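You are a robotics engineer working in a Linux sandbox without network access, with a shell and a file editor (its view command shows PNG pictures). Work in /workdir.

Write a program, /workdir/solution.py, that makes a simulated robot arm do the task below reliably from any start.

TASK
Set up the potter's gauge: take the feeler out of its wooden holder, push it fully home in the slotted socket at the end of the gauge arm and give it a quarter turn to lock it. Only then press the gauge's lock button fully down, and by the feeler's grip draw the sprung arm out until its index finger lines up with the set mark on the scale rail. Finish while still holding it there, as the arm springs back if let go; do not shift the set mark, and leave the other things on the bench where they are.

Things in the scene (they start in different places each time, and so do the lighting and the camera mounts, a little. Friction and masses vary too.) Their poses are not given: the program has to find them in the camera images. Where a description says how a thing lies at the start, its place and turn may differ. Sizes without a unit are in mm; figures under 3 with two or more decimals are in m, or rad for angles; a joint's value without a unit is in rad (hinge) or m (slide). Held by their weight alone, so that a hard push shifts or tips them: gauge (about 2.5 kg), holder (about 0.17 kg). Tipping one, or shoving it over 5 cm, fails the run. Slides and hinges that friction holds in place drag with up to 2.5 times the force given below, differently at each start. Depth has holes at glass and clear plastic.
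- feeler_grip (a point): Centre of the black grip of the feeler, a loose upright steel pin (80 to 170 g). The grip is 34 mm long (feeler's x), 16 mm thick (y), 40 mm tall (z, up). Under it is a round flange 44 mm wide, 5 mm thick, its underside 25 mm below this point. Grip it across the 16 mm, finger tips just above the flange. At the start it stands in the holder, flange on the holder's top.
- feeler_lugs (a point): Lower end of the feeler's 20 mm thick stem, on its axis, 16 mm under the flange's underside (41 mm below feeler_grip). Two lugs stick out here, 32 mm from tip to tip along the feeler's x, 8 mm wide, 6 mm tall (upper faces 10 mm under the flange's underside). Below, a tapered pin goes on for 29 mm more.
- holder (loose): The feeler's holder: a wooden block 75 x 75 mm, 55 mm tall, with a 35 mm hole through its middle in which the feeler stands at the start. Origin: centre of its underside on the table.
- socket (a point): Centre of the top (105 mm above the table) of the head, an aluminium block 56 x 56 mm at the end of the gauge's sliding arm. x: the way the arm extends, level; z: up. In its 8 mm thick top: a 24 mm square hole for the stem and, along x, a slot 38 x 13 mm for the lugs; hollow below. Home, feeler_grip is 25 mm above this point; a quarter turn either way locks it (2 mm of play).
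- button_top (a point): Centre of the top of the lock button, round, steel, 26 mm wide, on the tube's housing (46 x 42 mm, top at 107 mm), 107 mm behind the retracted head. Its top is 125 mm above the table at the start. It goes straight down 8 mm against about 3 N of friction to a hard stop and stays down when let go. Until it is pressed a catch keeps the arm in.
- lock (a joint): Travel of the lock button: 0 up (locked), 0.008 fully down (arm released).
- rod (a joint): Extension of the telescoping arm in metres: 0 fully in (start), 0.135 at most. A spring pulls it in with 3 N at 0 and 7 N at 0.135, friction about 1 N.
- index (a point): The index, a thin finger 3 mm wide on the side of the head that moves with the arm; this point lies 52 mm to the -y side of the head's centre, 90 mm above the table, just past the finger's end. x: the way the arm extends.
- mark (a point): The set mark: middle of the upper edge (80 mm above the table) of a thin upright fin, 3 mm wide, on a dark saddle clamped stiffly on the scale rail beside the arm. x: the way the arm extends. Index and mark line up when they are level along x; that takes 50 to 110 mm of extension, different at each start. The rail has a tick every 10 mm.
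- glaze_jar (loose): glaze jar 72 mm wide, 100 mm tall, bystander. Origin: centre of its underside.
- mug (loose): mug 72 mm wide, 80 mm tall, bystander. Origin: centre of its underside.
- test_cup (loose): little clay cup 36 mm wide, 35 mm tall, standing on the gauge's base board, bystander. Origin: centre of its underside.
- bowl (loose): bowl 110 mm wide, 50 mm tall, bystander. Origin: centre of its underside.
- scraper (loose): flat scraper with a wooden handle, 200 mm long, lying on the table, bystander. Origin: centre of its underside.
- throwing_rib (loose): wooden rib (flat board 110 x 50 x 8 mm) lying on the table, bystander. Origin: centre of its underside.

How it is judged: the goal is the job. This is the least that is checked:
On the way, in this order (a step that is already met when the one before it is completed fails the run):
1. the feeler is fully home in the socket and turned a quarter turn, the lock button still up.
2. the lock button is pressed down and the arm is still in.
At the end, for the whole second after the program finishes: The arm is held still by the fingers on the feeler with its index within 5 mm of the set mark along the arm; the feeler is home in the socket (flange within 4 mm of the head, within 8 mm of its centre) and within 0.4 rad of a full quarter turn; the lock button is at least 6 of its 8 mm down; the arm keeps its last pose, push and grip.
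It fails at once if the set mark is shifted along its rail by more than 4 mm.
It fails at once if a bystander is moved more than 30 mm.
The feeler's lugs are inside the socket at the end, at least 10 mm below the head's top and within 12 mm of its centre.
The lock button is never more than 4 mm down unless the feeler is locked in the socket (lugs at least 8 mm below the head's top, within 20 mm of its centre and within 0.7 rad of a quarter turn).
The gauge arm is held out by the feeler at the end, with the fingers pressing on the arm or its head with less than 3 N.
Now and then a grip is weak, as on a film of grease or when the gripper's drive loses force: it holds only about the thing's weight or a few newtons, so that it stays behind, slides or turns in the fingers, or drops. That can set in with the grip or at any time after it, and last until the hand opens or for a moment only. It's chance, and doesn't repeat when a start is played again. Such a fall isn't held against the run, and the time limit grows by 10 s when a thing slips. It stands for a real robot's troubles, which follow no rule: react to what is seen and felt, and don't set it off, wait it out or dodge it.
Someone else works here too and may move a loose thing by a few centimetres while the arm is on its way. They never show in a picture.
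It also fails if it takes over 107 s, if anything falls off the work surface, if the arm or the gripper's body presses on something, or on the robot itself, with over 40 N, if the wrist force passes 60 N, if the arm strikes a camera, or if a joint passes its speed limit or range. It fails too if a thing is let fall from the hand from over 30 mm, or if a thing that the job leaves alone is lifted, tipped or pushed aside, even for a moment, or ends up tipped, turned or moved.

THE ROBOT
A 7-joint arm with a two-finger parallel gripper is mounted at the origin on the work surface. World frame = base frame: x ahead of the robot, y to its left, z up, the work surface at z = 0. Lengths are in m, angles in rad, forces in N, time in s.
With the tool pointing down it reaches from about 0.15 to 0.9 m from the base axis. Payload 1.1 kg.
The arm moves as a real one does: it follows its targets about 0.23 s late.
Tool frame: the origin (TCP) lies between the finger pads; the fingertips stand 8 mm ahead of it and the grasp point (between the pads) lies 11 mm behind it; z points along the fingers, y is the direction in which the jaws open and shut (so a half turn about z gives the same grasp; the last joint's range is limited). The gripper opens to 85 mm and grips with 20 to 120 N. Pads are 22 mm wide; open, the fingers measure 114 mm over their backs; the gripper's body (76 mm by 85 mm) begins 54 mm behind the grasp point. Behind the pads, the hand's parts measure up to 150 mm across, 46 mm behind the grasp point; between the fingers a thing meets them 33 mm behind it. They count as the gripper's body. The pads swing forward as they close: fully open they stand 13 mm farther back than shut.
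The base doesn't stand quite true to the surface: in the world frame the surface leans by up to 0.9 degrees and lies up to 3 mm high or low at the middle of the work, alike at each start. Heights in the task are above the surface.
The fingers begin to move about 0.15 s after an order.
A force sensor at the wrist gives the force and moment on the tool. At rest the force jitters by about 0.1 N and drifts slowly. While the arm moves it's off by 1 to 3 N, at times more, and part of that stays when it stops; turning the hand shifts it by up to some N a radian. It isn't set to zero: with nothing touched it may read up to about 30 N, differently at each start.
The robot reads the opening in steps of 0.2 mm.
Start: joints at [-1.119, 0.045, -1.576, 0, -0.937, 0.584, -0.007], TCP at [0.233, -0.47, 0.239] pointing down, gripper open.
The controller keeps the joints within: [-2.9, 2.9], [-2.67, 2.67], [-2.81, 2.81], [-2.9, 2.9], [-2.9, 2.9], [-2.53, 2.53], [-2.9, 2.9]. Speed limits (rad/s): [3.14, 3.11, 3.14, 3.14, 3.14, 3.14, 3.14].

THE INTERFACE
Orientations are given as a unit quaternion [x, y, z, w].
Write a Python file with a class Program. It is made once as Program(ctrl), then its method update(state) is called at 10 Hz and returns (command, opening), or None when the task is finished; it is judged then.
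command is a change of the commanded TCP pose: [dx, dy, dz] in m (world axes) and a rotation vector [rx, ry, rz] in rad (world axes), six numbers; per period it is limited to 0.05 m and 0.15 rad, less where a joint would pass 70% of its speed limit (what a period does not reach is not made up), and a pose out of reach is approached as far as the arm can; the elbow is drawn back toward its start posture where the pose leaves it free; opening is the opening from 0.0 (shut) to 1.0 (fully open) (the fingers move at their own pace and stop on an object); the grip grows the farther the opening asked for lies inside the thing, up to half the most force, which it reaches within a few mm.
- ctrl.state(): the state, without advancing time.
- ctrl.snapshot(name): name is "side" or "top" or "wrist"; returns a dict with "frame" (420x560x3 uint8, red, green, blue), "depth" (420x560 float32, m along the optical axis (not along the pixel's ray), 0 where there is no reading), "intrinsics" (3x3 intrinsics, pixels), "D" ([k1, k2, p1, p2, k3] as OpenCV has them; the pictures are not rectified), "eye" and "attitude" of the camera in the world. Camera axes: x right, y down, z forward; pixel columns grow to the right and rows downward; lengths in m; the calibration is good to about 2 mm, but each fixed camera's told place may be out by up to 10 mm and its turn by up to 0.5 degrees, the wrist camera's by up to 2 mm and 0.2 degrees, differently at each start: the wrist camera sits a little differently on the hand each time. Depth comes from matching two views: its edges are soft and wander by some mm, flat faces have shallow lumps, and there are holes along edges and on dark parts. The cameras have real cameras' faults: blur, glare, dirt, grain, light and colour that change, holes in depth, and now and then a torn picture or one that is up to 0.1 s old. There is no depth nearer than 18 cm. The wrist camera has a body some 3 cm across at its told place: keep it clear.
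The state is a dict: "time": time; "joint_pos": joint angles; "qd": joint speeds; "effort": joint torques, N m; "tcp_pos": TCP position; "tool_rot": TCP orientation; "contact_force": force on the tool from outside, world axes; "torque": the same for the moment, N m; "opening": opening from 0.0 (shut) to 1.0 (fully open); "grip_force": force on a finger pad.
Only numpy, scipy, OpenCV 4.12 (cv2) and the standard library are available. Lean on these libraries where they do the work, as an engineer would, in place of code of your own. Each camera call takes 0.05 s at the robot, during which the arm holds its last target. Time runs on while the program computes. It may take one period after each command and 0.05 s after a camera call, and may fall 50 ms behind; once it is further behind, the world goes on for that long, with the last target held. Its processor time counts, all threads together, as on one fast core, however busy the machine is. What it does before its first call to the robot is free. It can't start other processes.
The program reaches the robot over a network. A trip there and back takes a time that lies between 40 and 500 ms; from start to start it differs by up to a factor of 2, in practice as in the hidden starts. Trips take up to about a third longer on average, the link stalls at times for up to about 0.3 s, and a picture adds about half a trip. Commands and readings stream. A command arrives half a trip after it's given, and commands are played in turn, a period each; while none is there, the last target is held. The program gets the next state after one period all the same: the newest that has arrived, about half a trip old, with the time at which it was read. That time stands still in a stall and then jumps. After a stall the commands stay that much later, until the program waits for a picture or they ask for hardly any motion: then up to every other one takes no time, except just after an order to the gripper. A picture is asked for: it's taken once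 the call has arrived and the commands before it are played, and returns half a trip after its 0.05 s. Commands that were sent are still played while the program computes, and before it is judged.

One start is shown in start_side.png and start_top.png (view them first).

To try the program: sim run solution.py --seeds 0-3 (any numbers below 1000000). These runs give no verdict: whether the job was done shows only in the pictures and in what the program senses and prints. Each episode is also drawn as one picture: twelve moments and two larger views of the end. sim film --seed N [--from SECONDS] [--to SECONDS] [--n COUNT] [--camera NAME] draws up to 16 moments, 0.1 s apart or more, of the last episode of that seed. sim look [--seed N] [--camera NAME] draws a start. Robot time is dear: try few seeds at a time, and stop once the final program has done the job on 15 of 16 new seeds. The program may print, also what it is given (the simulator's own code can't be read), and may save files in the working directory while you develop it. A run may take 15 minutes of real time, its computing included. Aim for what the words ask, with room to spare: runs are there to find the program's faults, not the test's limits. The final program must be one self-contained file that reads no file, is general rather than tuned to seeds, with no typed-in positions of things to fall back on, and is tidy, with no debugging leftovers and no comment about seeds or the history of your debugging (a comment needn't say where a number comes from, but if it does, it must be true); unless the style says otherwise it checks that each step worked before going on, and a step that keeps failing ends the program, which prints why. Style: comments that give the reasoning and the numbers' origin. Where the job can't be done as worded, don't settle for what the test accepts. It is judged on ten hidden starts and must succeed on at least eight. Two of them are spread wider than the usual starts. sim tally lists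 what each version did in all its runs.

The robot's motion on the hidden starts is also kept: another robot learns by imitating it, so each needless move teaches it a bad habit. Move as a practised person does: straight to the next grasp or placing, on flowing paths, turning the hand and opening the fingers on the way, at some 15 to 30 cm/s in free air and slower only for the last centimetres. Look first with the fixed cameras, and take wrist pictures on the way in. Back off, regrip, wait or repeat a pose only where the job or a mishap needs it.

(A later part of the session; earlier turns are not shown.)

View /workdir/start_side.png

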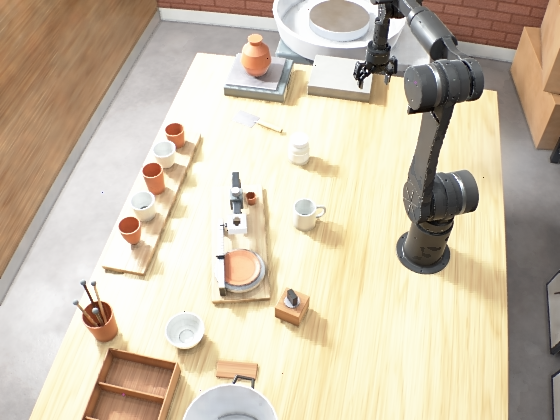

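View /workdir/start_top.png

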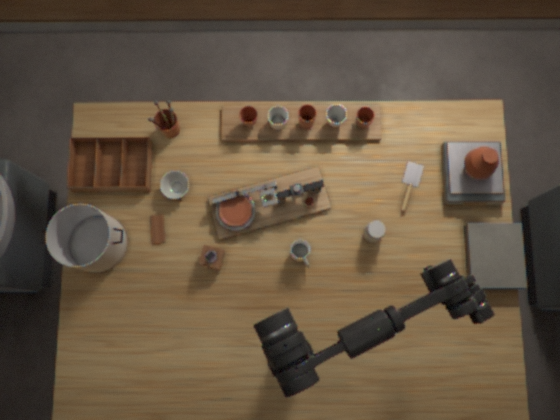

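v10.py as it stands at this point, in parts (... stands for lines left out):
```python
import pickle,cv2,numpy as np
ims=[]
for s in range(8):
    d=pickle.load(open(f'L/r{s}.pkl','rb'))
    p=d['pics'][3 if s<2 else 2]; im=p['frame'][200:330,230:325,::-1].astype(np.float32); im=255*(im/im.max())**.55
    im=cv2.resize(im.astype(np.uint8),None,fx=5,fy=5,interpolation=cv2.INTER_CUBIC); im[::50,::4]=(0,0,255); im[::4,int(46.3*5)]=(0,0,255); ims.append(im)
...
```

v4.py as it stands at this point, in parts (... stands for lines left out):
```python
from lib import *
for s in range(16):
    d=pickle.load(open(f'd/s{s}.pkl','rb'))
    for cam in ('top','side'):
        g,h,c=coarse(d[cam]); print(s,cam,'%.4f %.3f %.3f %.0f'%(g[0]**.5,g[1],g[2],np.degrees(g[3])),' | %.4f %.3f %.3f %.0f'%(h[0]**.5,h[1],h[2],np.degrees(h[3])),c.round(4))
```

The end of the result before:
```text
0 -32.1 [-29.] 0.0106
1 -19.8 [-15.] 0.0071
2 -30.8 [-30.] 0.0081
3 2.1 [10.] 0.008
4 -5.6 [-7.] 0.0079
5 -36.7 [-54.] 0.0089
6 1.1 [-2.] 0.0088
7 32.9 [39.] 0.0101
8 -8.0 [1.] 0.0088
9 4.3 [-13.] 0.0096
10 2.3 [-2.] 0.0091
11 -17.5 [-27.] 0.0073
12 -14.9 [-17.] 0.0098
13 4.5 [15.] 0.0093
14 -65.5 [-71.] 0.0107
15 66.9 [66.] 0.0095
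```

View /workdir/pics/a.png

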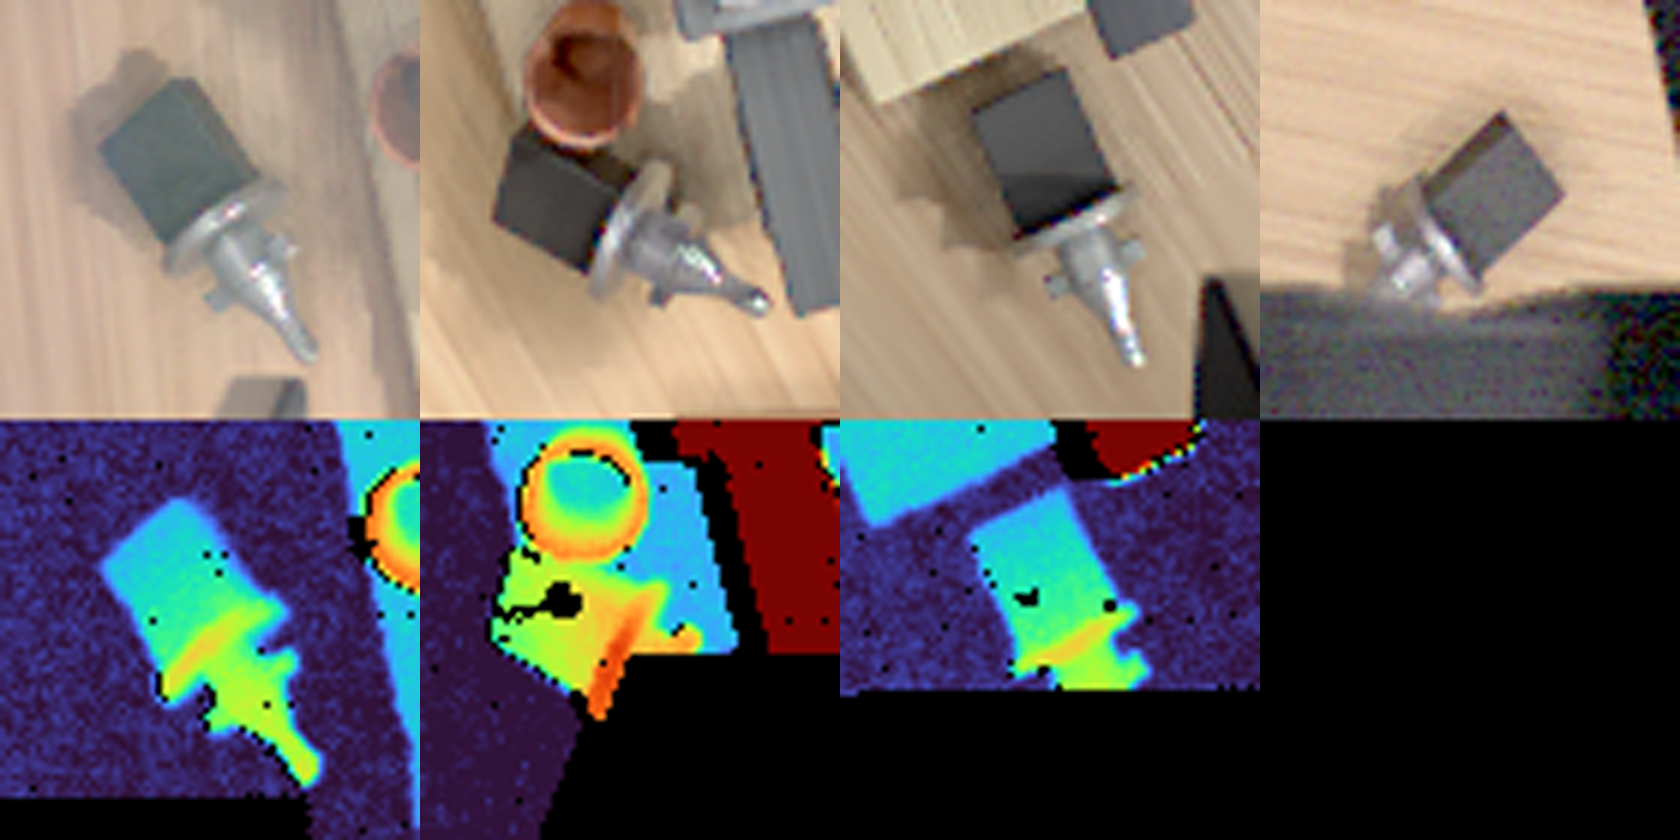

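```bash
cd /workdir; cp solution.py v2_solution.py; cat > solution.py <<'E'
"""Set up the potter's gauge.

The top camera finds the gauge and the holder to about 2 cm. Everything finer comes from four
wrist pictures, each taken on the way to the next contact:

  1. above the holder: the feeler's grip, and the plane of the bench;
  2. above the socket: the socket, and whether the feeler has slid in the fingers;
  3. between feeler and button: that the feeler is locked, the button, the rail and the set mark;
  4. with the arm drawn out: the index against the set mark.

The job is written as generators: each `yield` is one control period. Poses are
[x, y, z, yaw, pitch] in the bench frame, whose z = 0 is the work surface. Yaw is the heading of
the hand's camera side; pitch is zero, fingers straight down, except to pick up a fallen feeler.
Sizes are the task's unless marked as measured (from wrist depth pictures or trial runs).
"""
from dataclasses import dataclass

import cv2
import numpy as np
from scipy.optimize import least_squares, minimize
from scipy.spatial.transform import Rotation
from scipy.special import expit

# Robot
DT = 0.1
STROKE = 0.085
TIP = 0.008  # finger tips ahead of the TCP
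CAMERA = np.array([0.0758, 0.0, -0.1337])  # wrist camera in the tool frame, from its told pose
WRIST_RANGE = 2.4  # yaw off the outward direction; the last joint stops at 2.9
FIRM = 45.0  # a sound grip reads 60 N on a pad; the weak ones measured read 30 N or less

# Feeler and gauge. Heights are above the surface; gauge coordinates start at the retracted head.
GRIP_HEIGHT = 0.045  # top of the grip above the flange's underside
HOLDER_TOP = 0.055
HEAD_TOP = 0.105
BUTTON_TOP = 0.125
BUTTON_TRAVEL = 0.008
BUTTON_CENTRE = np.array([-0.107, 0.0])
RAIL_TOP = 0.069  # measured
RAIL_CENTRE = np.array([0.0805, -0.051])  # measured
# Strips (y from, y to, height) across two dark blocks, both measured 12 mm wide: the saddle under
# the mark and the bracket under the index. They show far better than the 3 mm fins themselves.
SADDLE = (-0.057, -0.050, 0.075)
BRACKET = (-0.033, -0.027, 0.094)
# A fallen feeler rests on the flange's rim (radius 22) and the grip's far edge (8 off the axis,
# 40 away), so its pin points upward.
REST_TILT = np.arctan2(22 - 8, 40)
REST_HEIGHT = 0.022 * np.cos(REST_TILT) - 0.020 * np.sin(REST_TILT)  # of the grip's centre

# Motion
FAST = 0.28
CRUISE = 0.225  # the pin clears the button even after sliding 30 mm down in the fingers
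OPEN = 0.042  # 13 mm of room on either side of the grip
WIDE = 0.060
GRASP_DEPTH = 0.029  # TCP under the grip's top: finger tips 3 mm above the flange
FLOAT = 0.0007  # lift that unloads the flange and stays inside the lugs' 2 mm of play
# Pulled along the slot, the round stem sinks 12 - sqrt(10^2 - 6.5^2) = 4.4 mm into the slot's
# mouth. With the give of the fingers, the index was measured 5 to 6.5 mm behind the hand.
INDEX_LAG = 0.0057
ARM_LAG = 0.003  # measured: under the spring's pull the hand stops this short of its target
TRIES = 4
UP = np.array([0.0, 0.0, 1.0, 0.0, 0.0])


class Failure(Exception):
    """The job cannot go on."""


class Mishap(Exception):
    """A step went wrong in a way that another try may mend."""


class WeakGrip(Mishap):
    """The feeler is still between the fingers, but not held well."""


@dataclass
class Face:
    """A level face found in a picture: its centre, height, heading and how well it fits."""
    xy: np.ndarray
    z: float
    yaw: float
    score: float

    def place(self, local):
        return self.xy + local @ rot2(self.yaw).T


# ---------------------------------------------------------------------------------- geometry

def rot2(angle):
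    return np.array([[np.cos(angle), -np.sin(angle)], [np.sin(angle), np.cos(angle)]])


def heading(angle):
    return np.array([np.cos(angle), np.sin(angle)])


def bearing(xy):
    return np.arctan2(xy[1], xy[0])


def nearest(angle, to, period=np.pi):
    """The angle nearest `to` among those equal to `angle` but for whole periods."""
    return to + (angle - to + period / 2) % period - period / 2


def at(xy, z, yaw, pitch=0.0):
    return np.r_[xy, z, yaw, pitch]


def attitude(yaw, pitch):
    return Rotation.from_euler("xyz", [np.pi, pitch, yaw])


def grid(half, cell):
    steps = np.arange(-round(half / cell), round(half / cell) + 1) * cell
    return np.stack(np.meshgrid(steps, steps, indexing="ij"), -1)


# Shapes are signed distances, negative inside.

def box(q, *half):
    return (abs(q) - half).max(-1)


def disc(q, radius):
    return np.linalg.norm(q[..., :2], axis=-1) - radius


def holder_outline(q):
    return box(q, 0.0375, 0.0375)


def grip_outline(q):
    return box(q, 0.017, 0.008)


def head_outline(q):
    hole = np.minimum(box(q, 0.012, 0.012), box(q, 0.019, 0.0065))
    return np.maximum(box(q, 0.028, 0.028), -hole)


def button_outline(q):
    return disc(q, 0.013)


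def rail_outline(q):
    return box(q, 0.1245, 0.008)  # measured


def feeler_solid(p):
    """The feeler about its grip's centre. The pin's taper is estimated from pictures."""
    z = p[..., 2]
    radius = np.interp(z, [-0.070, -0.056, -0.041], [0.004, 0.0045, 0.010])
    return np.min([box(p, 0.017, 0.008, 0.020),
                   np.maximum(disc(p, 0.022), abs(z + 0.0225) - 0.0025),
                   np.maximum(disc(p, radius), abs(z + 0.0475) - 0.0225),
                   box(p + [0, 0, 0.038], 0.016, 0.004, 0.003)], axis=0)


def hand_solid(p):
    """A generous hull of the hand, fingers WIDE apart, in the tool frame."""
    p = np.stack([p[:, 0], abs(p[:, 1]), p[:, 2]], 1)
    return np.min([box(p - [0, WIDE / 2 + 0.008, -0.016], 0.012, 0.009, 0.020),  # fingers
                   box(p - [0, 0, -0.075], 0.021, 0.075, 0.035),  # their links
                   box(p - [0, 0, -0.110], 0.042, 0.046, 0.047),  # body
                   box(p - [0, 0, -0.240], 0.060, 0.060, 0.090),  # wrist
                   np.linalg.norm(p - CAMERA, axis=1) - 0.028], axis=0)


def lying(yaw, tilt=REST_TILT, roll=0.0):
    """Attitude of a feeler on its wide face, the pin heading along `yaw` and `tilt` upward."""
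    return Rotation.from_euler("zyz", [np.pi / 2 + roll, -np.pi / 2 - tilt, yaw])


def gauge_heights(q):
    """The gauge seen from above; board, wheel and tube are measured."""
    h = np.zeros(q.shape[:-1], np.float32)
    h[box(q, 0.217, 0.085) < 0] = 0.018
    h[disc(q - [0.130, 0], 0.072) < 0] = 0.048
    h[rail_outline(q - RAIL_CENTRE) < 0] = RAIL_TOP
    h[box(q + [0.105, 0], 0.105, 0.012) < 0] = 0.097
    h[box(q - BUTTON_CENTRE, 0.023, 0.021) < 0] = 0.112  # mean of housing and button
    h[box(q, 0.028, 0.028) < 0] = HEAD_TOP
    return h


def holder_heights(q):
    """The holder seen from above, the grip a round bump since its heading is not yet known."""
    h = np.zeros(q.shape[:-1], np.float32)
    h[holder_outline(q) < 0] = HOLDER_TOP
    h[disc(q, 0.013) < 0] = 0.090
    return h


# -------------------------------------------------------------------------------- perception

class Bench:
    """The frame of the work surface, given as the world plane z = a x + b y + c."""

    def __init__(self, plane=(0.0, 0.0, 0.0)):
        self.rot = Rotation.align_vectors([[-plane[0], -plane[1], 1]], [[0, 0, 1]])[0]
        self.origin = np.array([0, 0, plane[2]])

    def local(self, p):
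        return (p - self.origin) @ self.rot.as_matrix()

    def world(self, p):
        return self.rot.apply(p) + self.origin


class View:
    """One picture, with its depth as points in the bench frame."""

    def __init__(self, shot, bench):
        self.shot = shot
        self.eye = bench.local(shot["eye"])
        self.rot = (bench.rot.inv() * Rotation.from_quat(shot["attitude"])).as_matrix()
        self.valid = shot["depth"] > 0
        rows, cols = self.valid.shape
        pixels = np.stack(np.meshgrid(np.arange(cols), np.arange(rows)), -1).astype(np.float32)
        rays = cv2.undistortPoints(pixels.reshape(-1, 1, 2), shot["intrinsics"], shot["D"])
        rays = np.dstack([rays.reshape(rows, cols, 2), np.ones((rows, cols))])
        self.points = (rays * shot["depth"][..., None]) @ self.rot.T + self.eye
        self.cloud = self.points[self.valid]

    def table(self, tolerance):
        """The plane that most points near z = 0 lie on (RANSAC, then least squares)."""
        p = self.cloud[::25]
        p = p[(abs(p[:, 2]) < 0.04) & (p[:, 0] > 0.1)]
        a = np.c_[p[:, :2], np.ones(len(p))]
        picks = np.random.default_rng(0).integers(len(p), size=(80, 3))
        planes = (np.linalg.pinv(a[picks]) @ p[picks, 2:])[..., 0]
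        plane = planes[(abs(planes @ a.T - p[:, 2]) < tolerance).sum(1).argmax()]
        for _ in range(2):
            on = abs(a @ plane - p[:, 2]) < tolerance
            plane = np.linalg.lstsq(a[on], p[on, 2], rcond=None)[0]
        return plane

    def sample(self, image, xy, z):
        """Read a wrist image (it has no distortion) at a grid of places on the level z."""
        q = (np.dstack([xy, np.full(xy.shape[:2], z)]) - self.eye) @ self.rot
        k = self.shot["intrinsics"]
        uv = q[..., :2] / q[..., 2:] * [k[0, 0], k[1, 1]] + k[:2, 2]
        return cv2.remap(image.astype(np.float32), uv.astype(np.float32), None, cv2.INTER_LINEAR)

    def face(self, outline, size, xy, z, reach, yaws=(0.0,), least=0.45):
        """Find a level face of known outline (radius `size`) near height z, within `reach` of xy.

        Each pixel votes on the place where its ray crosses that level: for, if it ends there;
        against, if it passes through; mildly against if it has no depth, as that is mostly the
        stereo shadow beside a raised thing. Fitting the whole outline averages out the ragged
        depth edges. A perfect fit scores 1 and real ones 0.6 to 0.9; under `least` gives None.
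        """
        band, rim_width, cell = 0.005, 0.006, 0.0015
        height = self.points[..., 2]

        def votes(level):
            return np.select([~self.valid, abs(height - level) < band, height < level], [-0.4, 1.0, -1.0], 0.0)

        model = grid(size + rim_width, cell)
        area = xy + grid(size + rim_width + reach, cell)
        seen = self.sample(votes(z), area, z)
        fits = []
        for yaw in yaws:
            d = outline(model @ rot2(yaw))
            inside, rim = d < 0, (d > 0) & (d < rim_width)
            kernel = (2 * inside / inside.sum() - rim / rim.sum()).astype(np.float32) / 3
            _, score, _, (j, i) = cv2.minMaxLoc(cv2.matchTemplate(seen, kernel, cv2.TM_CCORR))
            fits.append(Face(area[i + len(model) // 2, j + len(model) // 2], z, yaw, score))
        best = max(fits, key=lambda fit: fit.score)
        on = self.cloud[abs(self.cloud[:, 2] - z) < band]
        on = on[outline((on[:, :2] - best.xy) @ rot2(best.yaw)) < -0.001]
        if best.score < least or len(on) < 30:
            return None

        # Refine below the cell size, at the face's own height, with the votes near its edge.
        z = np.median(on[:, 2])
        q = grid(size + rim_width, 0.001)
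        edge = abs(outline(q @ rot2(best.yaw))) < rim_width
        weight, q = self.sample(votes(z), best.xy + q, z)[edge], q[edge]
        unit = np.array([0.001, 0.001, 0.001 / size])

        def cost(v):
            dx, dy, turn = v * unit
            return -weight @ expit(-outline((q - [dx, dy]) @ rot2(best.yaw + turn)) / 0.0006)

        step = minimize(cost, np.zeros(3), method="BFGS", options={"maxiter": 15, "gtol": 0.1}).x * unit
        return Face(best.xy + step[:2], z, best.yaw + step[2], best.score)

    def grip_on(self, top):
        """The grip of a feeler standing in the holder or the head, home or hung up on its lugs.

        Nothing else is that high just there, so a poor fit (depth has holes on black) will do.
        """
        yaws = np.radians(np.arange(-90, 90, 10))
        for proud in (0.0, 0.008, 0.016):
            grip = self.face(grip_outline, 0.019, top.xy, top.z + GRIP_HEIGHT + proud, 0.02, yaws, least=0.3)
            if grip:
                return grip
        return None

    def mark(self, head):
        """How far out the set mark is: the fin's depth points, or else the saddle's colour."""
        q = (self.cloud[:, :2] - head.xy) @ rot2(head.yaw)
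        above_rail = self.cloud[:, 2] - (head.z - HEAD_TOP + RAIL_TOP)
        x = q[(box(q - [0.08, -0.054], 0.045, 0.012) < 0) & (abs(above_rail - 0.010) < 0.004), 0]
        if len(x) >= 25 and np.median(abs(x - np.median(x))) < 0.004:
            return np.median(x)
        return self.dark_block(head, SADDLE, 0.08, 0.04)

    def dark_block(self, head, strip, guess, reach):
        """Where along the gauge a dark 12 mm block lies, or None if none stands out.

        The red channel serves best: steel, wood and the clay plate are all bright in it. Taking
        its logarithm makes the contrast the same under any lighting.
        """
        y0, y1, z = strip
        step, half = 0.00025, 32
        x = guess + np.arange(-round(reach / step) - half, round(reach / step) + half + 1) * step
        q = np.stack(np.meshgrid(x, np.linspace(y0, y1, 9)), -1)
        red = self.sample(self.shot["frame"][..., 0], head.place(q), z + head.z - HEAD_TOP)
        d = abs(np.arange(-half, half + 1)) * step
        outside, inside = d > 0.0062, (d > 0.003) & (d < 0.0058)
        contrast = np.correlate(np.log(red.mean(0) + 10), outside / outside.sum() - inside / inside.sum())
        best = contrast.argmax()
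        return x[best + half] if contrast[best] > 0.12 and 0 < best < len(contrast) - 1 else None

    def flange_drop(self):
        """How far under the TCP the held feeler's flange hangs, or None if it cannot be told.

        The flange is too near to have depth, but it cuts its outline out of the depth behind it,
        and the lower it hangs, the farther forward its front edge appears.
        """
        yaw = np.arctan2(self.rot[0, 0], -self.rot[1, 0])
        tcp = self.eye - attitude(yaw, 0).apply(CAMERA)
        edge = tcp[:2] + np.stack(np.meshgrid([0.022], np.linspace(-0.003, 0.003, 5)), -1) @ rot2(yaw).T
        beyond = self.valid & (self.points[..., 2] < tcp[2] - 0.07)
        for drop in np.arange(0.0, 0.06, 0.0005):
            if self.sample(beyond, edge, tcp[2] - drop).mean() > 0.3:
                return drop + 0.003  # measured: this reads 3 mm short
        return None

    def fallen_feeler(self, xy, reach):
        """Centre, heading and tilt of a feeler lying on its wide face near xy, or None."""
        cell = 0.003
        area, model = xy + grid(reach, cell), grid(0.078, cell)
        index = np.round((self.cloud[:, :2] - area[0, 0]) / cell).astype(int)
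        within = ((index >= 0) & (index < len(area))).all(1)
        heights = np.full(area.shape[:2], -1.0)
        np.maximum.at(heights, tuple(index[within].T), self.cloud[within, 2])
        known = (heights > -0.01).astype(float)
        heights *= known

        # Match its shape from above. The variance of the height differences is the measure, as
        # that is the same whether it lies on the bench, on the board or on the plate.
        levels = np.arange(0.0, 0.055, 0.002)
        column = np.zeros(model.shape[:2] + (len(levels), 3))
        column[..., :2], column[..., 2] = model[:, :, None], levels - REST_HEIGHT
        fits = []
        for yaw in np.radians(np.arange(0, 360, 12)):
            shape = ((feeler_solid(column @ lying(yaw).as_matrix()) < 0.001) * levels).max(-1)
            solid = (shape > 0).astype(np.uint8)
            around = cv2.dilate(solid, np.ones((7, 7))) - cv2.dilate(solid, np.ones((3, 3)))
            mask = cv2.erode(solid, np.ones((3, 3))) + 0.2 * around  # its soft edge is left out

            def total(image, kernel):
                return cv2.filter2D(image, -1, kernel * mask, borderType=cv2.BORDER_CONSTANT)

            count = np.maximum(total(known, 1.0), 1e-6)
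            support = (total(heights, 1.0) - total(known, shape)) / count
            square = (total(heights ** 2, 1.0) - 2 * total(heights, shape) + total(known, shape ** 2)) / count
            spread = np.where((count > 0.7 * mask.sum()) & (support > -0.005), square - support ** 2, np.inf)
            spot = np.unravel_index(spread.argmin(), spread.shape)
            fits.append((spread[spot], np.r_[area[spot], support[spot] + REST_HEIGHT, yaw, REST_TILT, 0.0]))
        spread, pose = min(fits, key=lambda fit: fit[0])
        if spread > 0.007 ** 2:
            return None

        # Then let the solid settle into the points around it, in all six freedoms.
        def distance(v, p):
            return feeler_solid((p - v[:3]) @ lying(*v[3:]).as_matrix())

        p = self.cloud[(disc(self.cloud[:, :2] - pose[:2], 0.085) < 0) & (self.cloud[:, 2] > pose[2] - 0.008)]
        for margin in (0.006, 0.003):
            near = p[distance(pose, p) < margin]
            if len(near) < 200:
                return None
            pose = least_squares(distance, pose, args=(near,), loss="cauchy", f_scale=0.001,
                                 x_scale=[1, 1, 1, 30, 30, 60], max_nfev=25).x
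        if np.median(abs(distance(pose, near))) > 0.001 or abs(pose[5]) > 0.35:
            return None
        return pose[:3], pose[3], pose[4]


def survey(shot):
    """The gauge's head and the holder from a fixed camera; a score is the rms height error.

    The holder's yaw is that of the feeler's grip, good to some 20 degrees.
    """
    view = View(shot, Bench())
    p = Bench(view.table(0.006)).local(view.cloud)
    p = p[(p[:, 2] > -0.03) & (p[:, 2] < 0.2)]  # drop the floor and the robot
    cell = 0.005
    edges = np.arange(0.0, 1.05, cell), np.arange(-0.75, 0.75, cell)
    total, count = (cv2.GaussianBlur(np.histogram2d(p[:, 0], p[:, 1], edges, weights=w)[0], (0, 0), 0.8)
                    for w in (p[:, 2], None))
    heights = (total / np.maximum(count, 1e-3)).astype(np.float32)

    def match(shape, half, outline, degrees):
        model = grid(half, cell)
        fits = []
        for yaw in np.radians(degrees):
            q = model @ rot2(yaw)
            mask = (outline(q) < 0).astype(np.float32)
            error = cv2.matchTemplate(heights, cv2.GaussianBlur(shape(q), (0, 0), 1.0), cv2.TM_SQDIFF, mask=mask)
            least, _, (j, i), _ = cv2.minMaxLoc(error)
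            xy = np.array([edges[0][i], edges[1][j]]) + len(model) * cell / 2
            fits.append(Face(xy, 0.0, yaw, np.sqrt(max(least, 0.0) / mask.sum())))
        return min(fits, key=lambda fit: fit.score)

    def gauge(degrees):
        return match(gauge_heights, 0.245, lambda q: box(q, 0.225, 0.09), degrees)

    head = gauge(np.degrees(gauge(np.arange(-90, 270, 10)).yaw) + np.arange(-6, 7, 2))
    holder = match(holder_heights, 0.06, lambda q: disc(q, 0.06), np.arange(0, 90, 15))
    grip = p[(disc(p[:, :2] - holder.xy, 0.028) < 0) & (p[:, 2] > 0.07)]
    holder.yaw = 0.0
    if len(grip) > 10:
        axes = np.linalg.eigh(np.cov(grip[:, :2].T, aweights=grip[:, 2] - 0.07))[1]
        holder.yaw = nearest(bearing(axes[:, 1]), 0.0)
    return head, holder


# ------------------------------------------------------------------------------------ motion

def plan(corners, speeds, blend, end_speed, accel):
    """One pose per period along a polyline with rounded corners, at a speed for each leg.

    Turning counts as travel (0.22 m per radian of yaw), so that the hand turns on the way and,
    at FAST, stays under the 0.15 rad allowed per period.
    """
    scale = np.array([1, 1, 1, 0.22, 0.35])
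    c = np.array(corners) * scale
    line, limit = [c[0]], [speeds[0]]
    u = np.linspace(0, 1, 9)[:, None]
    for k in range(1, len(c) - 1):
        a, b = (c[k] + leg * min(blend / max(np.linalg.norm(leg), 1e-6), 0.5)
                for leg in (c[k - 1] - c[k], c[k + 1] - c[k]))
        line += list((1 - u) ** 2 * a + 2 * u * (1 - u) * c[k] + u ** 2 * b)
        limit += [speeds[k - 1]] * 4 + [min(speeds[k - 1:k + 1])] + [speeds[k]] * 4
    line, limit = np.array(line + [c[-1]]), limit + [speeds[-1]]
    arc = np.r_[0, np.cumsum(np.linalg.norm(np.diff(line, axis=0), axis=1))]
    s = np.linspace(0, arc[-1] + 1e-6, 200)
    v = np.interp(s, arc, limit)
    v[0], v[-1] = 0.0, end_speed
    v = np.sqrt((v ** 2 + 2 * accel * abs(s[:, None] - s)).min(1))  # able to meet every limit
    t = np.r_[0, np.cumsum(2 * np.diff(s) / (v[1:] + v[:-1]))]
    ticks = np.interp(np.linspace(0, t[-1], int(np.ceil(t[-1] / DT)) + 1)[1:], t, s)
    return np.stack([np.interp(ticks, arc, x) for x in line.T], 1) / scale


def comply(force):
    """One period's step that gives way to a force, ignoring the sensor's 2.5 N or so of error.

    The arm was measured at about 5 N/mm and answers 0.6 s late, so the gain has to be low.
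    """
    size = np.linalg.norm(force)
    return force / max(size, 1e-6) * np.clip(size - 2.5, 0, 8) * 4e-5


class Arm:
    """Runs the generator `job`, turning the `pose` and finger `gap` it sets into commands."""

    def __init__(self, ctrl):
        self.ctrl = ctrl
        self.bench, self.levelled = Bench(), False
        self.gap = STROKE
        self.script = None

    def update(self, state):
        self.state = state
        if self.script is None:
            self.sent_pos = np.array(state["tcp_pos"])
            self.sent_rot = Rotation.from_quat(state["tool_rot"])
            self.pose = np.r_[self.sent_pos, bearing(self.sent_rot.apply([1, 0, 0])), 0.0]
            self.script = self.job()
        try:
            next(self.script)
        except StopIteration:
            return None
        except (Failure, Mishap) as why:
            print("Gave up:", why)
            return None
        pos = self.bench.world(self.pose[:3])
        rot = self.bench.rot * attitude(*self.pose[3:])
        command = np.r_[pos - self.sent_pos, (rot * self.sent_rot.inv()).as_rotvec()]
        self.sent_pos, self.sent_rot = pos, rot
        return command, self.gap / STROKE

    @property
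    def tcp(self):
        return self.bench.local(np.array(self.state["tcp_pos"]))

    @property
    def width(self):
        return self.state["opening"] * STROKE

    @property
    def holding(self):
        return self.gap == 0 and self.width > 0.010

    @property
    def firm(self):
        return self.state["grip_force"] > FIRM

    @property
    def force(self):
        """Force on the tool since `tare`, which is called anew shortly before each contact."""
        return np.array(self.state["contact_force"]) - self.zero

    def tare(self):
        self.zero = np.array(self.state["contact_force"])

    def raised(self, z):
        return np.r_[self.pose[:2], z, self.pose[3:]]

    def hold(self, seconds):
        for _ in range(round(seconds / DT)):
            yield

    def wait(self, done, seconds):
        for _ in range(round(seconds / DT)):
            if done():
                break
            yield

    def glide(self, *legs, blend=0.04, end_speed=0.0, accel=0.7, watch=None):
        """Flow through (pose, speed) legs. `watch` runs each period and may add to `give`."""
        poses, speeds = zip(*legs)
        self.give = np.zeros(5)
        for pose in plan([self.pose, *poses], speeds, blend, end_speed, accel):
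            if watch:
                watch()
            self.pose = pose + self.give
            yield

    def arrive(self):
        """Wait for the arm to reach its target, and go on from where it is if it stays short.

        Commands are steps, and one cut short by a joint's limit is never made up.
        """
        def there():
            turn = (Rotation.from_quat(self.state["tool_rot"]) * self.sent_rot.inv()).magnitude()
            return turn < 0.015 and np.linalg.norm(self.tcp - self.pose[:3]) < 0.004

        yield from self.wait(there, 1.5)
        if not there():
            goal = self.pose.copy()
            self.sent_pos = np.array(self.state["tcp_pos"])
            self.sent_rot = Rotation.from_quat(self.state["tool_rot"])
            r = (self.bench.rot.inv() * self.sent_rot).as_matrix()
            yaw = nearest(bearing(r[:, 0]), goal[3], 2 * np.pi)
            self.pose = np.r_[self.tcp, yaw, np.arcsin(-r[2, 0])]
            yield from self.glide((goal, 0.1))
            yield from self.wait(there, 1.5)
            if not there():
                raise Failure("the arm cannot reach the pose that is needed")

    def press(self, expected, limit, force, speed):
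        """Go straight down until `force` is felt (True) or the height `limit` is reached (False).

        Past the height where contact is expected, it goes on at only 4 mm/s. The target never
        leads a halted arm by over 10 mm, which bounds the force however late the readings are.
        Leaves in `last_free` the lowest height at which nothing was felt.
        """
        self.last_free, before = self.tcp[2], np.inf
        while self.force[2] < force:
            z = self.tcp[2]
            if self.pose[2] <= limit + 1e-6 and z < limit + 0.003:
                return False
            if self.force[2] < 1.5:
                self.last_free = z
            # An arm still coming down from a faster move trails its target by half a second more.
            lead = 0.010 + 0.5 * np.clip((before - z) / DT - speed, 0, 0.1)
            step = np.clip(self.pose[2] - expected, 0.004 * DT, speed * DT)
            self.pose[2] -= np.clip(self.pose[2] - max(z - lead, limit), 0, step)
            if self.holding:
                self.pose[:2] += comply(self.force[:2])
            before = z
            yield
        return True

    def open(self, gap):
        self.gap = gap
        yield from self.wait(lambda: self.width > gap - 0.012, 1.5)

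    def close(self, width):
        """Close on something `width` wide; a grip that stays weak is opened and tried again."""
        opened = self.gap
        for _ in range(TRIES):
            self.gap = 0.0
            yield from self.wait(lambda: self.firm or self.width < 0.005, 1.6)
            if abs(self.width - width) > 0.004:
                raise Mishap("the fingers did not close on the grip")
            if self.firm:
                return
            yield from self.open(opened)
        raise Failure("the gripper has no force")

    def look(self, settle=0.2):
        """A wrist picture, once the arm is slow enough that a picture 0.1 s old does no harm."""
        yield from self.hold(settle)
        shot = self.ctrl.snapshot("wrist")
        self.state = self.ctrl.state()
        if not self.levelled:
            self.bench, self.levelled = Bench(View(shot, Bench()).table(0.002)), True
            self.pose[:3] = self.bench.local(self.sent_pos)
        return View(shot, self.bench)


# --------------------------------------------------------------------------------------- job

class Program(Arm):

    def job(self):
        self.survey_bench()
        self.gap = WIDE
        yield from self.glide((self.lookout(self.holder.xy, 0.17, self.holder.yaw), FAST))
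        grip = yield from self.find_in_holder()
        if grip is None:
            raise Failure("no feeler is to be seen in the holder")
        grip = yield from self.fit_feeler(grip)
        yield from self.set_arm(grip)

    @property
    def side(self):
        """The yaw for the locked feeler that has the camera over the rail."""
        return self.head.yaw - np.pi / 2

    @staticmethod
    def lookout(xy, z, yaw):
        """A pose just short of a place, so that the fingers and what they hold do not hide it."""
        return at(xy - 0.035 * heading(yaw), z, yaw)

    def over(self, place):
        return np.linalg.norm(self.pose[:2] - place.xy) < 0.04

    def survey_bench(self):
        for camera in ("top", "top", "side"):
            self.head, self.holder = survey(self.ctrl.snapshot(camera))
            if max(self.head.score, self.holder.score) < 0.017:  # true matches measured 7 to 12 mm
                break
        else:
            raise Failure("the gauge and the holder are not to be found")
        self.head.z = HEAD_TOP
        if abs(self.side - bearing(self.head.xy)) > WRIST_RANGE:
            raise Failure("the gauge's rail faces the robot, where the camera cannot read it")

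    # The feeler: from the holder into the socket.

    def fit_feeler(self, grip):
        """Get the feeler locked in the socket, from wherever it stands, and return its grip."""
        for _ in range(TRIES + 2):
            try:
                yield from self.take(grip)
                if not self.is_home(grip):
                    yield from self.carry()
                    yield from self.insert()
                yield from self.turn()
                grip = yield from self.inspect()
                if grip is None:
                    raise Mishap("the feeler is not in the socket")
            except Mishap as what:
                print("Recovering:", what)
                grip = yield from self.recover(grip, what)
            if self.is_home(grip) and abs(nearest(grip.yaw - self.side, 0.0)) < 0.25:
                return grip
        raise Failure("the feeler could not be locked in the socket")

    def is_home(self, grip):
        return (np.linalg.norm(grip.xy - self.head.xy) < 0.012
                and abs(grip.z - self.head.z - GRIP_HEIGHT) < 0.004)

    def find_in_holder(self):
        """The grip of the feeler in the holder, which may have been moved since it was last seen."""
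        for attempt in range(3):
            view = yield from self.look()
            holder = view.face(holder_outline, 0.054, self.holder.xy, HOLDER_TOP, 0.08, np.radians(np.arange(0, 90, 10)))
            if holder:
                self.holder = holder
                grip = view.grip_on(holder)
                if grip and grip.score > (0.3 if attempt else 0.5):
                    return grip
            if attempt == 0:  # perhaps behind the fingers: look from higher up and farther back
                yield from self.glide((self.lookout(self.holder.xy - 0.03 * heading(self.pose[3]), 0.21, self.pose[3]), FAST))
        return None

    def take(self, grip):
        """Grasp the standing feeler across its 16 mm, and note where it is in the hand."""
        yaw = nearest(grip.yaw, self.pose[3])
        if abs(yaw - bearing(grip.xy)) > WRIST_RANGE:
            yaw = nearest(yaw, bearing(grip.xy))
        self.gap = OPEN
        if self.pose[2] > grip.z:
            yield from self.glide((at(grip.xy, grip.z + 0.022, yaw), 0.2),
                                  (at(grip.xy, grip.z - GRASP_DEPTH, yaw), 0.12), blend=0.025)
        self.tare()
        yield from self.close(0.016)
        # The jaws centre it across its thickness; along its length it stays where it stood.
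        self.ahead = (grip.xy - self.tcp[:2]) @ heading(yaw)
        self.flange = self.tcp[2] - (grip.z - GRIP_HEIGHT)
        proud = grip.z - GRIP_HEIGHT - (self.head if self.over(self.head) else self.holder).z
        self.shaky = proud > 0.004  # hung up on its lugs, it may have been leaning

    def check_held(self):
        if not self.holding:
            raise Mishap("the feeler slipped out of the fingers")
        self.shaky |= not self.firm

    def carry(self):
        """Straight up out of the hole, then over to the socket, lining the lugs up with the slot."""
        start = self.pose.copy()
        ends = [self.lookout(self.head.xy, CRUISE - 0.01, yaw) for yaw in (self.head.yaw, self.head.yaw - np.pi)]
        end = min(ends, key=lambda e: np.linalg.norm(e[:2] - start[:2]) + 0.03 * abs(e[3] - start[3]))

        def watch():
            self.check_held()
            # Over the holder a weak grip can be mended; farther on, the socket is the place to go.
            if not self.firm and self.over(self.holder):
                raise WeakGrip("the grip on the feeler is weak")

        # Slow while the lugs are in the hole: they have only 1.5 mm of room.
        yield from self.glide((start + 0.012 * UP, 0.07), (self.raised(CRUISE), 0.2), (end, FAST),
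                              blend=0.07, accel=0.5, watch=watch)

    def find_head(self):
        for attempt in range(TRIES):
            view = yield from self.look(0.3)
            yaws = self.head.yaw + np.radians(np.arange(-9, 10, 3))
            head = view.face(head_outline, 0.04, self.head.xy, HEAD_TOP, 0.05, yaws, least=0.55)
            if head:
                self.head = head
                return view
            if attempt == 0:
                yield from self.glide((self.lookout(self.head.xy - 0.03 * heading(self.pose[3]), CRUISE, self.pose[3]), FAST))
        raise Mishap("the socket is not to be seen")

    def insert(self):
        view = yield from self.find_head()
        self.check_held()
        drop = view.flange_drop()
        sag = drop - self.flange if drop and drop - self.flange > 0.004 else 0.0  # less is noise
        yaw = nearest(self.head.yaw, self.pose[3])
        home = at(self.head.xy - self.ahead * heading(yaw), self.head.z + self.flange + sag, yaw)
        yield from self.seat(home, sag, self.shaky or sag > 0)

    def seat(self, home, sag, careful):
        """Push the feeler home; its tapered pin steers the hand sideways by what is felt.

        The pin's tip reaches the head 45 mm above home and the lugs 16 mm above. The hand slows
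        for the lugs, or for the tip already if the feeler may sit askew in the fingers.
        """
        doubt = 0.004 if careful else 0.0
        self.tare()
        yield from self.glide((home + (0.056 + doubt) * UP, 0.15), (home + (0.052 if careful else 0.019) * UP, 0.07),
                              blend=0.015, end_speed=0.02, watch=self.check_held)
        for nudge in ([0, 1], [0, -1], [1, 0], [-1, 0], None):
            # A feeler that has slid down may slide back up before the push is felt.
            touched = yield from self.press(home[2] + doubt, home[2] - sag - 0.010, 4.5, 0.018)
            self.check_held()
            if not touched:
                raise Mishap("the flange did not meet the head")
            if self.tcp[2] < home[2] + 0.004 + doubt:
                return
            if nudge is None:
                raise Mishap("the feeler does not go into the socket")
            clear = self.raised(self.tcp[2] + 0.005)
            aside = np.r_[home[:2] + 0.003 * rot2(home[3]) @ nudge, clear[2:]]
            yield from self.glide((clear, 0.05), (aside, 0.05), blend=0.002)
            yield from self.wait(lambda: self.force[2] < 3, 1.0)

    def turn(self):
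        """The quarter turn, about the feeler's own axis."""
        self.pose[2] = self.tcp[2] + FLOAT
        axis = self.pose[:2] + self.ahead * heading(self.pose[3])
        yield from self.glide((at(axis - self.ahead * heading(self.side), self.pose[2], self.side), FAST))
        yield from self.hold(0.1)  # the hand is 0.23 s late, the fingers only 0.15 s

    def inspect(self):
        """Let go, and on the way to the button measure the gauge. Returns the grip, if it is there."""
        if self.gap == 0:
            self.gap = OPEN
            yield from self.hold(0.2)
        # From 0.2 m up, the grip's top is just beyond the 18 cm where depth begins.
        yield from self.glide((self.raised(max(self.pose[2], 0.195)), 0.2),
                              (at(self.head.place(np.array([-0.06, 0])), 0.2, self.side), FAST))
        for attempt in range(TRIES):
            view = yield from self.look()
            head = self.head
            rail = view.face(rail_outline, 0.125, head.place(RAIL_CENTRE), RAIL_TOP, 0.025,
                             head.yaw + np.radians([-3, -1.5, 0, 1.5, 3]))
            if rail:  # the long rail gives the arm's direction far better than the head does
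                head = Face(rail.place(-RAIL_CENTRE), rail.z + HEAD_TOP - RAIL_TOP, rail.yaw, rail.score)
                up, down = (view.face(button_outline, 0.013, head.place(BUTTON_CENTRE), head.z - HEAD_TOP + z, 0.01)
                            for z in (BUTTON_TOP, BUTTON_TOP - BUTTON_TRAVEL))
                mark, grip = view.mark(head), view.grip_on(head)
                if (up or down) and mark is not None and (grip or attempt):
                    self.head, self.button, self.mark = head, up or down, mark
                    return grip
            if attempt == 1:  # glare and dirt on the lens move off with a change of place
                yield from self.glide((at(self.head.place(np.array([-0.02, 0.01])), 0.215, self.side), FAST))
        raise Failure("the rail, the button and the set mark cannot all be made out")

    # Mishaps with the feeler.

    def recover(self, grip, what):
        """Leave the feeler standing in the holder or the socket, and return its grip."""
        in_holder = self.over(self.holder) and self.pose[2] < grip.z - GRASP_DEPTH + 0.015
        if isinstance(what, WeakGrip) and in_holder:  # the lugs are still in: just grip it anew
            yield from self.glide((self.raised(grip.z - GRASP_DEPTH), 0.07))
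            yield from self.open(OPEN)
            return grip
        in_socket = self.over(self.head) and self.pose[2] < self.head.z + 0.04
        if self.holding and not in_holder and not in_socket:
            yield from self.put_back()
        yield from self.open(WIDE)
        found = None
        if self.over(self.holder):
            yield from self.glide((self.raised(max(self.pose[2], 0.165)), 0.2),
                                  (self.lookout(self.holder.xy, 0.175, self.pose[3]), FAST))
            found = yield from self.find_in_holder()
        elif self.over(self.head):
            found = yield from self.inspect()
        for _ in range(2):
            if found is None:
                try:
                    yield from self.stand_up()
                    found = yield from self.inspect()
                except Mishap as again:
                    print("Recovering:", again)
                    yield from self.open(WIDE)
        if found is None:
            raise Failure("the fallen feeler could not be stood up again")
        return found

    def put_back(self):
        """Lower the feeler into the holder by feel, as it may have slid down in the fingers."""
        yaw = self.pose[3]
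        home = at(self.holder.xy - self.ahead * heading(yaw), self.holder.z + self.flange, yaw)
        if not self.over(self.holder):
            yield from self.glide((self.raised(CRUISE), 0.1), (np.r_[home[:2], CRUISE, home[3:]], FAST))
        yield from self.glide((np.r_[home[:2], min(self.pose[2], home[2] + 0.05), home[3:]], 0.15), end_speed=0.03)
        self.tare()
        yield from self.press(home[2], home[2], 4.5, 0.025)

    def find_fallen(self):
        """Search from high up, then look from close by. Returns its pose and the points seen."""
        fell_at = self.pose[:2].copy()
        clouds = []
        for x in (0.0, -0.2, 0.2):  # a picture covers about 0.4 m of x and the whole carry in y
            yield from self.glide((self.raised(max(self.pose[2], 0.25)), 0.2), (at(fell_at + [x - 0.06, 0], 0.3, 0.0), FAST))
            yield from self.arrive()
            view = yield from self.look(0.0)
            clouds.append(view.cloud[::2])
            fallen = view.fallen_feeler(view.eye[:2], 0.4)
            if fallen:
                yield from self.glide((at(fallen[0][:2] - [0.06, 0], 0.19, 0.0), FAST))
                view = yield from self.look(0.4)
                fallen = view.fallen_feeler(fallen[0][:2], 0.11)
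            if fallen:
                return fallen, np.vstack(clouds + [view.cloud[::2]])
        raise Failure("the feeler fell, and is not to be seen lying in the open")

    def stand_up(self):
        """Pick up a fallen feeler and set it into the socket.

        It has to swing through some 110 degrees, more than the hand can pitch to one side, so it
        is taken across its 34 mm with the hand leaning one way and set in leaning the other.
        """
        (centre, toward, tilt), cloud = yield from self.find_fallen()
        yield from self.glide((self.lookout(self.head.xy, CRUISE, self.side), FAST))
        view = yield from self.find_head()
        cloud = cloud[feeler_solid((cloud - centre) @ lying(toward, tilt).as_matrix()) > 0.005]
        cloud = np.vstack([cloud, view.cloud[::2]])
        cloud = cloud[(cloud[:, 2] > 0.004) & (cloud[:, 2] < 0.3)]
        cloud = cloud[feeler_solid((cloud - centre) @ lying(toward, tilt).as_matrix()) > 0.005]

        def clear(pose):
            """A few stray points lie along every depth edge, so those do not count."""
            return (hand_solid((cloud - pose[:3]) @ attitude(*pose[3:]).as_matrix()) < 0).sum() < 8

        def setting(pick, tcp, sense):
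            """The pose that has the feeler home, given where the hand was when it closed."""
            pitch = pick[4] - sense * (np.pi / 2 + tilt)
            offset = attitude(*pick[3:]).inv().apply(tcp - centre) * [1, 0, 1]
            home = np.r_[self.head.xy, self.head.z + 0.025] + attitude(self.side, pitch).apply(offset)
            return np.r_[home, self.side, pitch]

        # Camera underneath first: that way the hand sets it in from the robot's side.
        for lean, sense in [(lean, sense) for lean in np.radians([45, 55, 32]) for sense in (1, -1)]:
            yaw = nearest(toward + (np.pi if sense > 0 else 0), bearing(centre), 2 * np.pi)
            pick = np.r_[centre + [0, 0, 0.005], yaw, sense * lean]  # finger tips just off the ground
            back = pick - np.r_[0.04 * attitude(*pick[3:]).apply([0, 0, 1]), 0, 0]
            path = [pick, (pick + back) / 2, back, back + 0.04 * UP, back + 0.08 * UP, setting(pick, pick[:3], sense)]
            if abs(yaw - bearing(centre)) < WRIST_RANGE and all(map(clear, path)):
                break
        else:
            raise Failure("the feeler fell where the hand cannot get at it")

        self.gap = WIDE
        yield from self.glide((np.r_[back[:2], CRUISE, back[3:]], FAST), (back, 0.15))
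        yield from self.arrive()
        yield from self.glide((pick, 0.06))
        yield from self.hold(0.3)
        yield from self.close(0.034)
        home = setting(pick, self.tcp, sense)
        yield from self.glide((self.raised(CRUISE + 0.02), 0.15), (home + 0.11 * UP, FAST), accel=0.5, watch=self.check_held)
        yield from self.arrive()
        yield from self.seat(home, 0.0, True)
        yield from self.open(WIDE)

    # The button and the sliding arm.

    def set_arm(self, grip):
        for _ in range(TRIES):
            try:
                yield from self.push_button()
                yield from self.return_to(grip)
                yield from self.draw_out()
                return
            except Mishap as what:
                print("Recovering:", what)
                yield from self.open(OPEN)
                grip = yield from self.inspect()
                if grip is None:
                    raise Failure("the feeler has come out of the socket")
        raise Failure("the arm could not be drawn out to the mark")

    def push_button(self):
        """Press with shut fingers until the hard stop is felt."""
        travel = self.button.z - (self.head.z - HEAD_TOP + BUTTON_TOP - BUTTON_TRAVEL)
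        if travel < 0.0015:
            return
        touch = at(self.button.xy, self.button.z + TIP, self.side)
        self.gap = 0.0
        self.tare()
        # The camera's heights may be 3 mm out, so the slow part starts 4 mm early.
        yield from self.glide((touch + 0.03 * UP, 0.2), (touch + 0.004 * UP, 0.1), end_speed=0.03)
        # Its friction is at most 7.5 N; 11.5 N is clear of that and of the sensor's error.
        stopped = yield from self.press(touch[2] - travel - 0.0005, touch[2] - travel - 0.008, 11.5, 0.022)
        if not stopped or self.last_free - self.tcp[2] < travel - 0.002:
            yield from self.glide((touch + 0.015 * UP, 0.1))
            raise Mishap("the button did not go all the way down")

    def return_to(self, grip):
        def open_once_off_the_button():
            if self.pose[2] > 0.15:
                self.gap = OPEN

        yield from self.glide((self.raised(max(self.pose[2], 0.185)), 0.2), (at(grip.xy, 0.185, self.side), FAST),
                              (at(grip.xy, grip.z - GRASP_DEPTH, self.side), 0.13), watch=open_once_off_the_button)

    def draw_out(self):
        """Grip and pull. If that goes wrong, ease the arm back in rather than let it snap back."""
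        start = self.pose.copy()
        for _ in range(TRIES):
            self.tare()
            yield from self.close(0.016)
            try:
                yield from self.pull()
                return
            except Mishap as what:
                if self.holding:
                    yield from self.glide((start, 0.09))
                if not isinstance(what, WeakGrip):
                    raise
                print("Recovering:", what)
                yield from self.open(OPEN)
        raise Failure("the grip keeps giving way")

    def pull(self):
        """Draw the arm to where the mark was measured, then check index against mark by eye."""
        head = self.head
        out, across = heading(head.yaw), heading(head.yaw + np.pi / 2)
        along = np.r_[out, 0, 0, 0]
        self.pose[2] = self.tcp[2] + FLOAT

        def watch():
            if not self.holding:
                raise Mishap("the feeler slipped out of the fingers")
            # One pad pushes the grip, so friction does not matter here, but the jaws must stay shut.
            if self.width > 0.017 or self.state["grip_force"] < 20:
                raise WeakGrip("the fingers give way")
            if self.force[:2] @ out < -16:  # spring and friction come to 9.5 N at most
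                raise Mishap("the arm is still caught")
            self.give[:2] += across * comply(self.force[:2] @ across)
            self.give[2] += comply(self.force[2]) / 2  # gently: the lugs are 2 mm above

        goal = self.pose + along * (self.mark + INDEX_LAG + ARM_LAG - (self.pose[:2] - head.xy) @ out)
        yield from self.glide((goal - 0.01 * along, 0.09), (goal, 0.04), blend=0.01, watch=watch)
        for attempt in range(TRIES + 1):
            view = yield from self.look(0.4)
            watch()
            expected = (self.tcp[:2] - head.xy) @ out - INDEX_LAG
            index = view.dark_block(head, BRACKET, expected, 0.007)
            mark = view.dark_block(head, SADDLE, self.mark, 0.008)
            if attempt == 0 and None in (index, mark):
                continue
            # If one stays lost in shadow or glare, the earlier measure of it is good to about 1 mm.
            short = (self.mark if mark is None else mark) - (expected if index is None else index)
            if abs(short) < 0.002:
                print(f"Done: the index is {abs(short) * 1000:.1f} mm from the set mark")
                return
            yield from self.glide((self.pose + short * along, 0.03), watch=watch)
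        raise Failure("the index does not settle on the set mark")
E
python3 - <<'E'
s=open('solution.py').read()
s=s.replace('''        cloud = cloud[feeler_solid((cloud - centre) @ lying(toward, tilt).as_matrix()) > 0.005]
        cloud = np.vstack''','''        cloud = np.vstack''')
open('solution.py','w').write(s)
E
cat > devtail.py <<'E'

import pickle, os, inspect as _insp
_cur=[None]
class _Ctrl:
    def __init__(s, c, pics): s.c=c; s.pics=pics
    def state(s): return s.c.state()
    def snapshot(s, n):
        a=s.c.snapshot(n); s.pics.append(dict(a,name=n,st=s.c.state())); return a
def _f(a):
    if isinstance(a,Face): return '[%.1f %.1f z%.1f yaw%.1f s%.3f]'%(*(a.xy*1e3),a.z*1e3,np.degrees(a.yaw),a.score)
    if isinstance(a,(float,np.floating)): return '%.4f'%a
    if isinstance(a,np.ndarray): return str(a.round(4)) if a.size<10 else '..'
    if isinstance(a,tuple): return '('+' '.join(map(_f,a))+')'
    return str(a)
def _wrap(name):
    f=getattr(View,name)
    def g(s,*a,**k):
        r=f(s,*a,**k); _cur[0].note('  ',a[0].__name__[:-8] if name=='face' else name,r); return r
    setattr(View,name,g)
for _n in ('face','mark','dark_block','flange_drop','fallen_feeler'): _wrap(_n)
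_Base = Program
class Program(_Base):
    def __init__(s, c):
        s.pics=[]; s.log=[]; s.notes=[]; _cur[0]=s
        super().__init__(_Ctrl(c,s.pics))
    def note(s,*a):
        t='%.1f '%s.state['time']+' '.join(_f(x) for x in a); print(t); s.notes.append((len(s.log),t))
    def survey_bench(s):
        super().survey_bench(); s.note('survey',s.head,s.holder)
    def press(s,e,*a):
        r=yield from super().press(e,*a); s.note('press',r,'vs expected',s.tcp[2]-e,'travel',s.last_free-s.tcp[2],s.force.round(1)); return r
    def close(s,w):
        yield from super().close(w); s.note('closed',s.width,s.state['grip_force'])
    def update(s, st):
        try: r=super().update(st)
        except Exception:
            import traceback; print(traceback.format_exc()); r=None
        s.log.append(dict(st,pose=s.pose.copy(),tcp=s.tcp,gap=s.gap))
        if r is None:
            nm='L/%08d_%d.pkl'%(abs(s.pics[0]['eye'][0])*1e8,os.getpid()); print('LOG',nm)
            pickle.dump(dict(log=s.log,pics=s.pics,notes=s.notes,bench=(s.bench.rot.as_quat(),s.bench.origin)),open(nm,'wb'))
        return r
E
cat > v12.py <<'E'
from solution import *
import pickle,time
def load(s):
    d=pickle.load(open(f'L/r{s}.pkl','rb')); b=Bench(); b.rot=Rotation.from_quat(d['bench'][0]); b.origin=d['bench'][1]; return d,b
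if __name__=='__main__':
  for s in (8,9,10,12,13,14,15):
    d,b=load(s); v=View(d['pics'][-2],b); t=time.process_time(); print(s,v.fallen_feeler(v.eye[:2],.4),time.process_time()-t)
  for s in range(16):
    d,b=load(s); t=time.process_time(); g,h=survey(d['pics'][0]); t=time.process_time()-t; v=View(d['pics'][1],b)
    H=v.face(holder_outline,.054,h.xy,HOLDER_TOP,.08,np.radians(np.arange(0,90,10))); G=v.grip_on(H)
    sd=survey(pickle.load(open(f'd/s{s}.pkl','rb'))['side'])
    print(s,round(t,2),g.xy,round(g.score,4),h.xy,round(h.score,4),round(np.degrees(h.yaw)),round(np.degrees(G.yaw)),round(H.score,2),round(G.score,2),((G.xy-H.xy)*1e3).round(1),round((G.z-H.z)*1e3,1),'side',sd[0].xy,round(sd[0].score,4),sd[1].xy,round(sd[1].score,4))
E
python3 v12.py
```

```text
8 None 2.2619648669999997
9 (array([ 0.41014403, -0.05428078,  0.0131791 ]), np.float64(5.367545153025364), np.float64(0.3278387563697781)) 2.224312535
10 None 2.193112097
12 (array([ 0.55593021, -0.18785763,  0.0132925 ]), np.float64(4.57191337441129), np.float64(0.32922874675332964)) 1.8595255809999998
13 None 2.0093263070000003
14 None 2.034084459999999
15 None 1.935990390999999
0 0.74 [ 0.5825 -0.0575] 0.0112 [ 0.4975 -0.4075] 0.0087 -28 -32 0.64 0.82 [ 0.9 -0.3] 44.8 side [ 0.5775 -0.0625] 0.0166 [ 0.4925 -0.4075] 0.0136
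1 0.78 [0.6025 0.0075] 0.0113 [ 0.5175 -0.2925] 0.0072 -14 -20 0.68 0.79 [0.5 0.1] 45.1 side [ 0.6025 -0.0225] 0.0149 [ 0.5175 -0.3175] 0.0136
2 0.76 [0.6075 0.0225] 0.0104 [0.5375 0.3825] 0.0089 -23 -31 0.67 0.83 [ 0.7 -0.1] 45.0 side [0.6125 0.0225] 0.0173 [0.5425 0.3775] 0.0127
3 0.76 [ 0.6625 -0.0625] 0.011 [ 0.5225 -0.3175] 0.0081 7 2 0.62 0.79 [ 0.4 -0.7] 45.0 side [ 0.6725 -0.0775] 0.015 [ 0.5325 -0.3125] 0.0139
4 0.8 [ 0.6225 -0.0375] 0.0121 [0.5225 0.4125] 0.0088 -7 -6 0.64 0.78 [ 0.8 -0.1] 45.0 side [ 0.6325 -0.0525] 0.0162 [0.5275 0.3975] 0.0119
5 0.72 [ 0.5725 -0.0175] 0.0107 [0.4675 0.3525] 0.0094 -58 -37 0.64 0.75 [0.7 0.2] 45.0 side [ 0.5725 -0.0175] 0.0155 [0.4675 0.3475] 0.0128
6 0.71 [ 0.6025 -0.1475] 0.0114 [ 0.3675 -0.2375] 0.0108 0 1 0.62 0.82 [ 0.2 -0.4] 45.1 side [ 0.6025 -0.1475] 0.0155 [ 0.3675 -0.2275] 0.0122
7 0.76 [0.6275 0.1275] 0.012 [0.4775 0.4225] 0.0095 38 33 0.7 0.81 [ 0.9 -0.1] 44.9 side [0.6275 0.1275] 0.0157 [0.4825 0.4225] 0.0114
8 0.75 [0.5925 0.0425] 0.011 [ 0.4775 -0.2425] 0.0079 -1 -8 0.67 0.8 [ 0.7 -0.2] 44.8 side [0.5875 0.0125] 0.0146 [ 0.4775 -0.2525] 0.0145
9 0.69 [0.5475 0.0775] 0.0109 [ 0.3925 -0.2975] 0.0105 -14 4 0.66 0.79 [ 1.  -0.1] 44.9 side [0.5375 0.0675] 0.0132 [0.3725 0.0475] 0.0184
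10 0.73 [ 0.6225 -0.0475] 0.0121 [ 0.5175 -0.3625] 0.0101 -4 3 0.62 0.77 [ 0.8 -0.2] 44.8 side [ 0.6375 -0.0475] 0.0163 [ 0.5275 -0.3575] 0.0158
11 0.81 [0.5725 0.0925] 0.0109 [ 0.3375 -0.4225] 0.0076 -29 -17 0.68 0.79 [ 0.4 -0.3] 44.8 side [0.6025 0.0875] 0.0149 [ 0.3675 -0.4275] 0.0143
12 0.82 [0.6525 0.0625] 0.0107 [ 0.3775 -0.4175] 0.0106 -18 -15 0.64 0.71 [0.1 0. ] 44.8 side [0.6525 0.0525] 0.0157 [ 0.3875 -0.4275] 0.0158
13 0.82 [0.6175 0.0575] 0.011 [ 0.5775 -0.2325] 0.0091 14 4 0.65 0.76 [0.8 0. ] 44.7 side [0.5975 0.0325] 0.0146 [ 0.5575 -0.2525] 0.013
14 0.76 [ 0.5275 -0.0775] 0.0112 [ 0.3925 -0.3975] 0.0125 -71 -66 0.67 0.82 [0.3 0.2] 45.0 side [ 0.5425 -0.1025] 0.0138 [ 0.4025 -0.4175] 0.0171
15 0.9 [0.5225 0.0625] 0.0106 [0.4375 0.3475] 0.0095 67 67 0.62 0.82 [0.4 0. ] 44.9 side [0.5225 0.0475] 0.0154 [0.4375 0.3325] 0.0109
```

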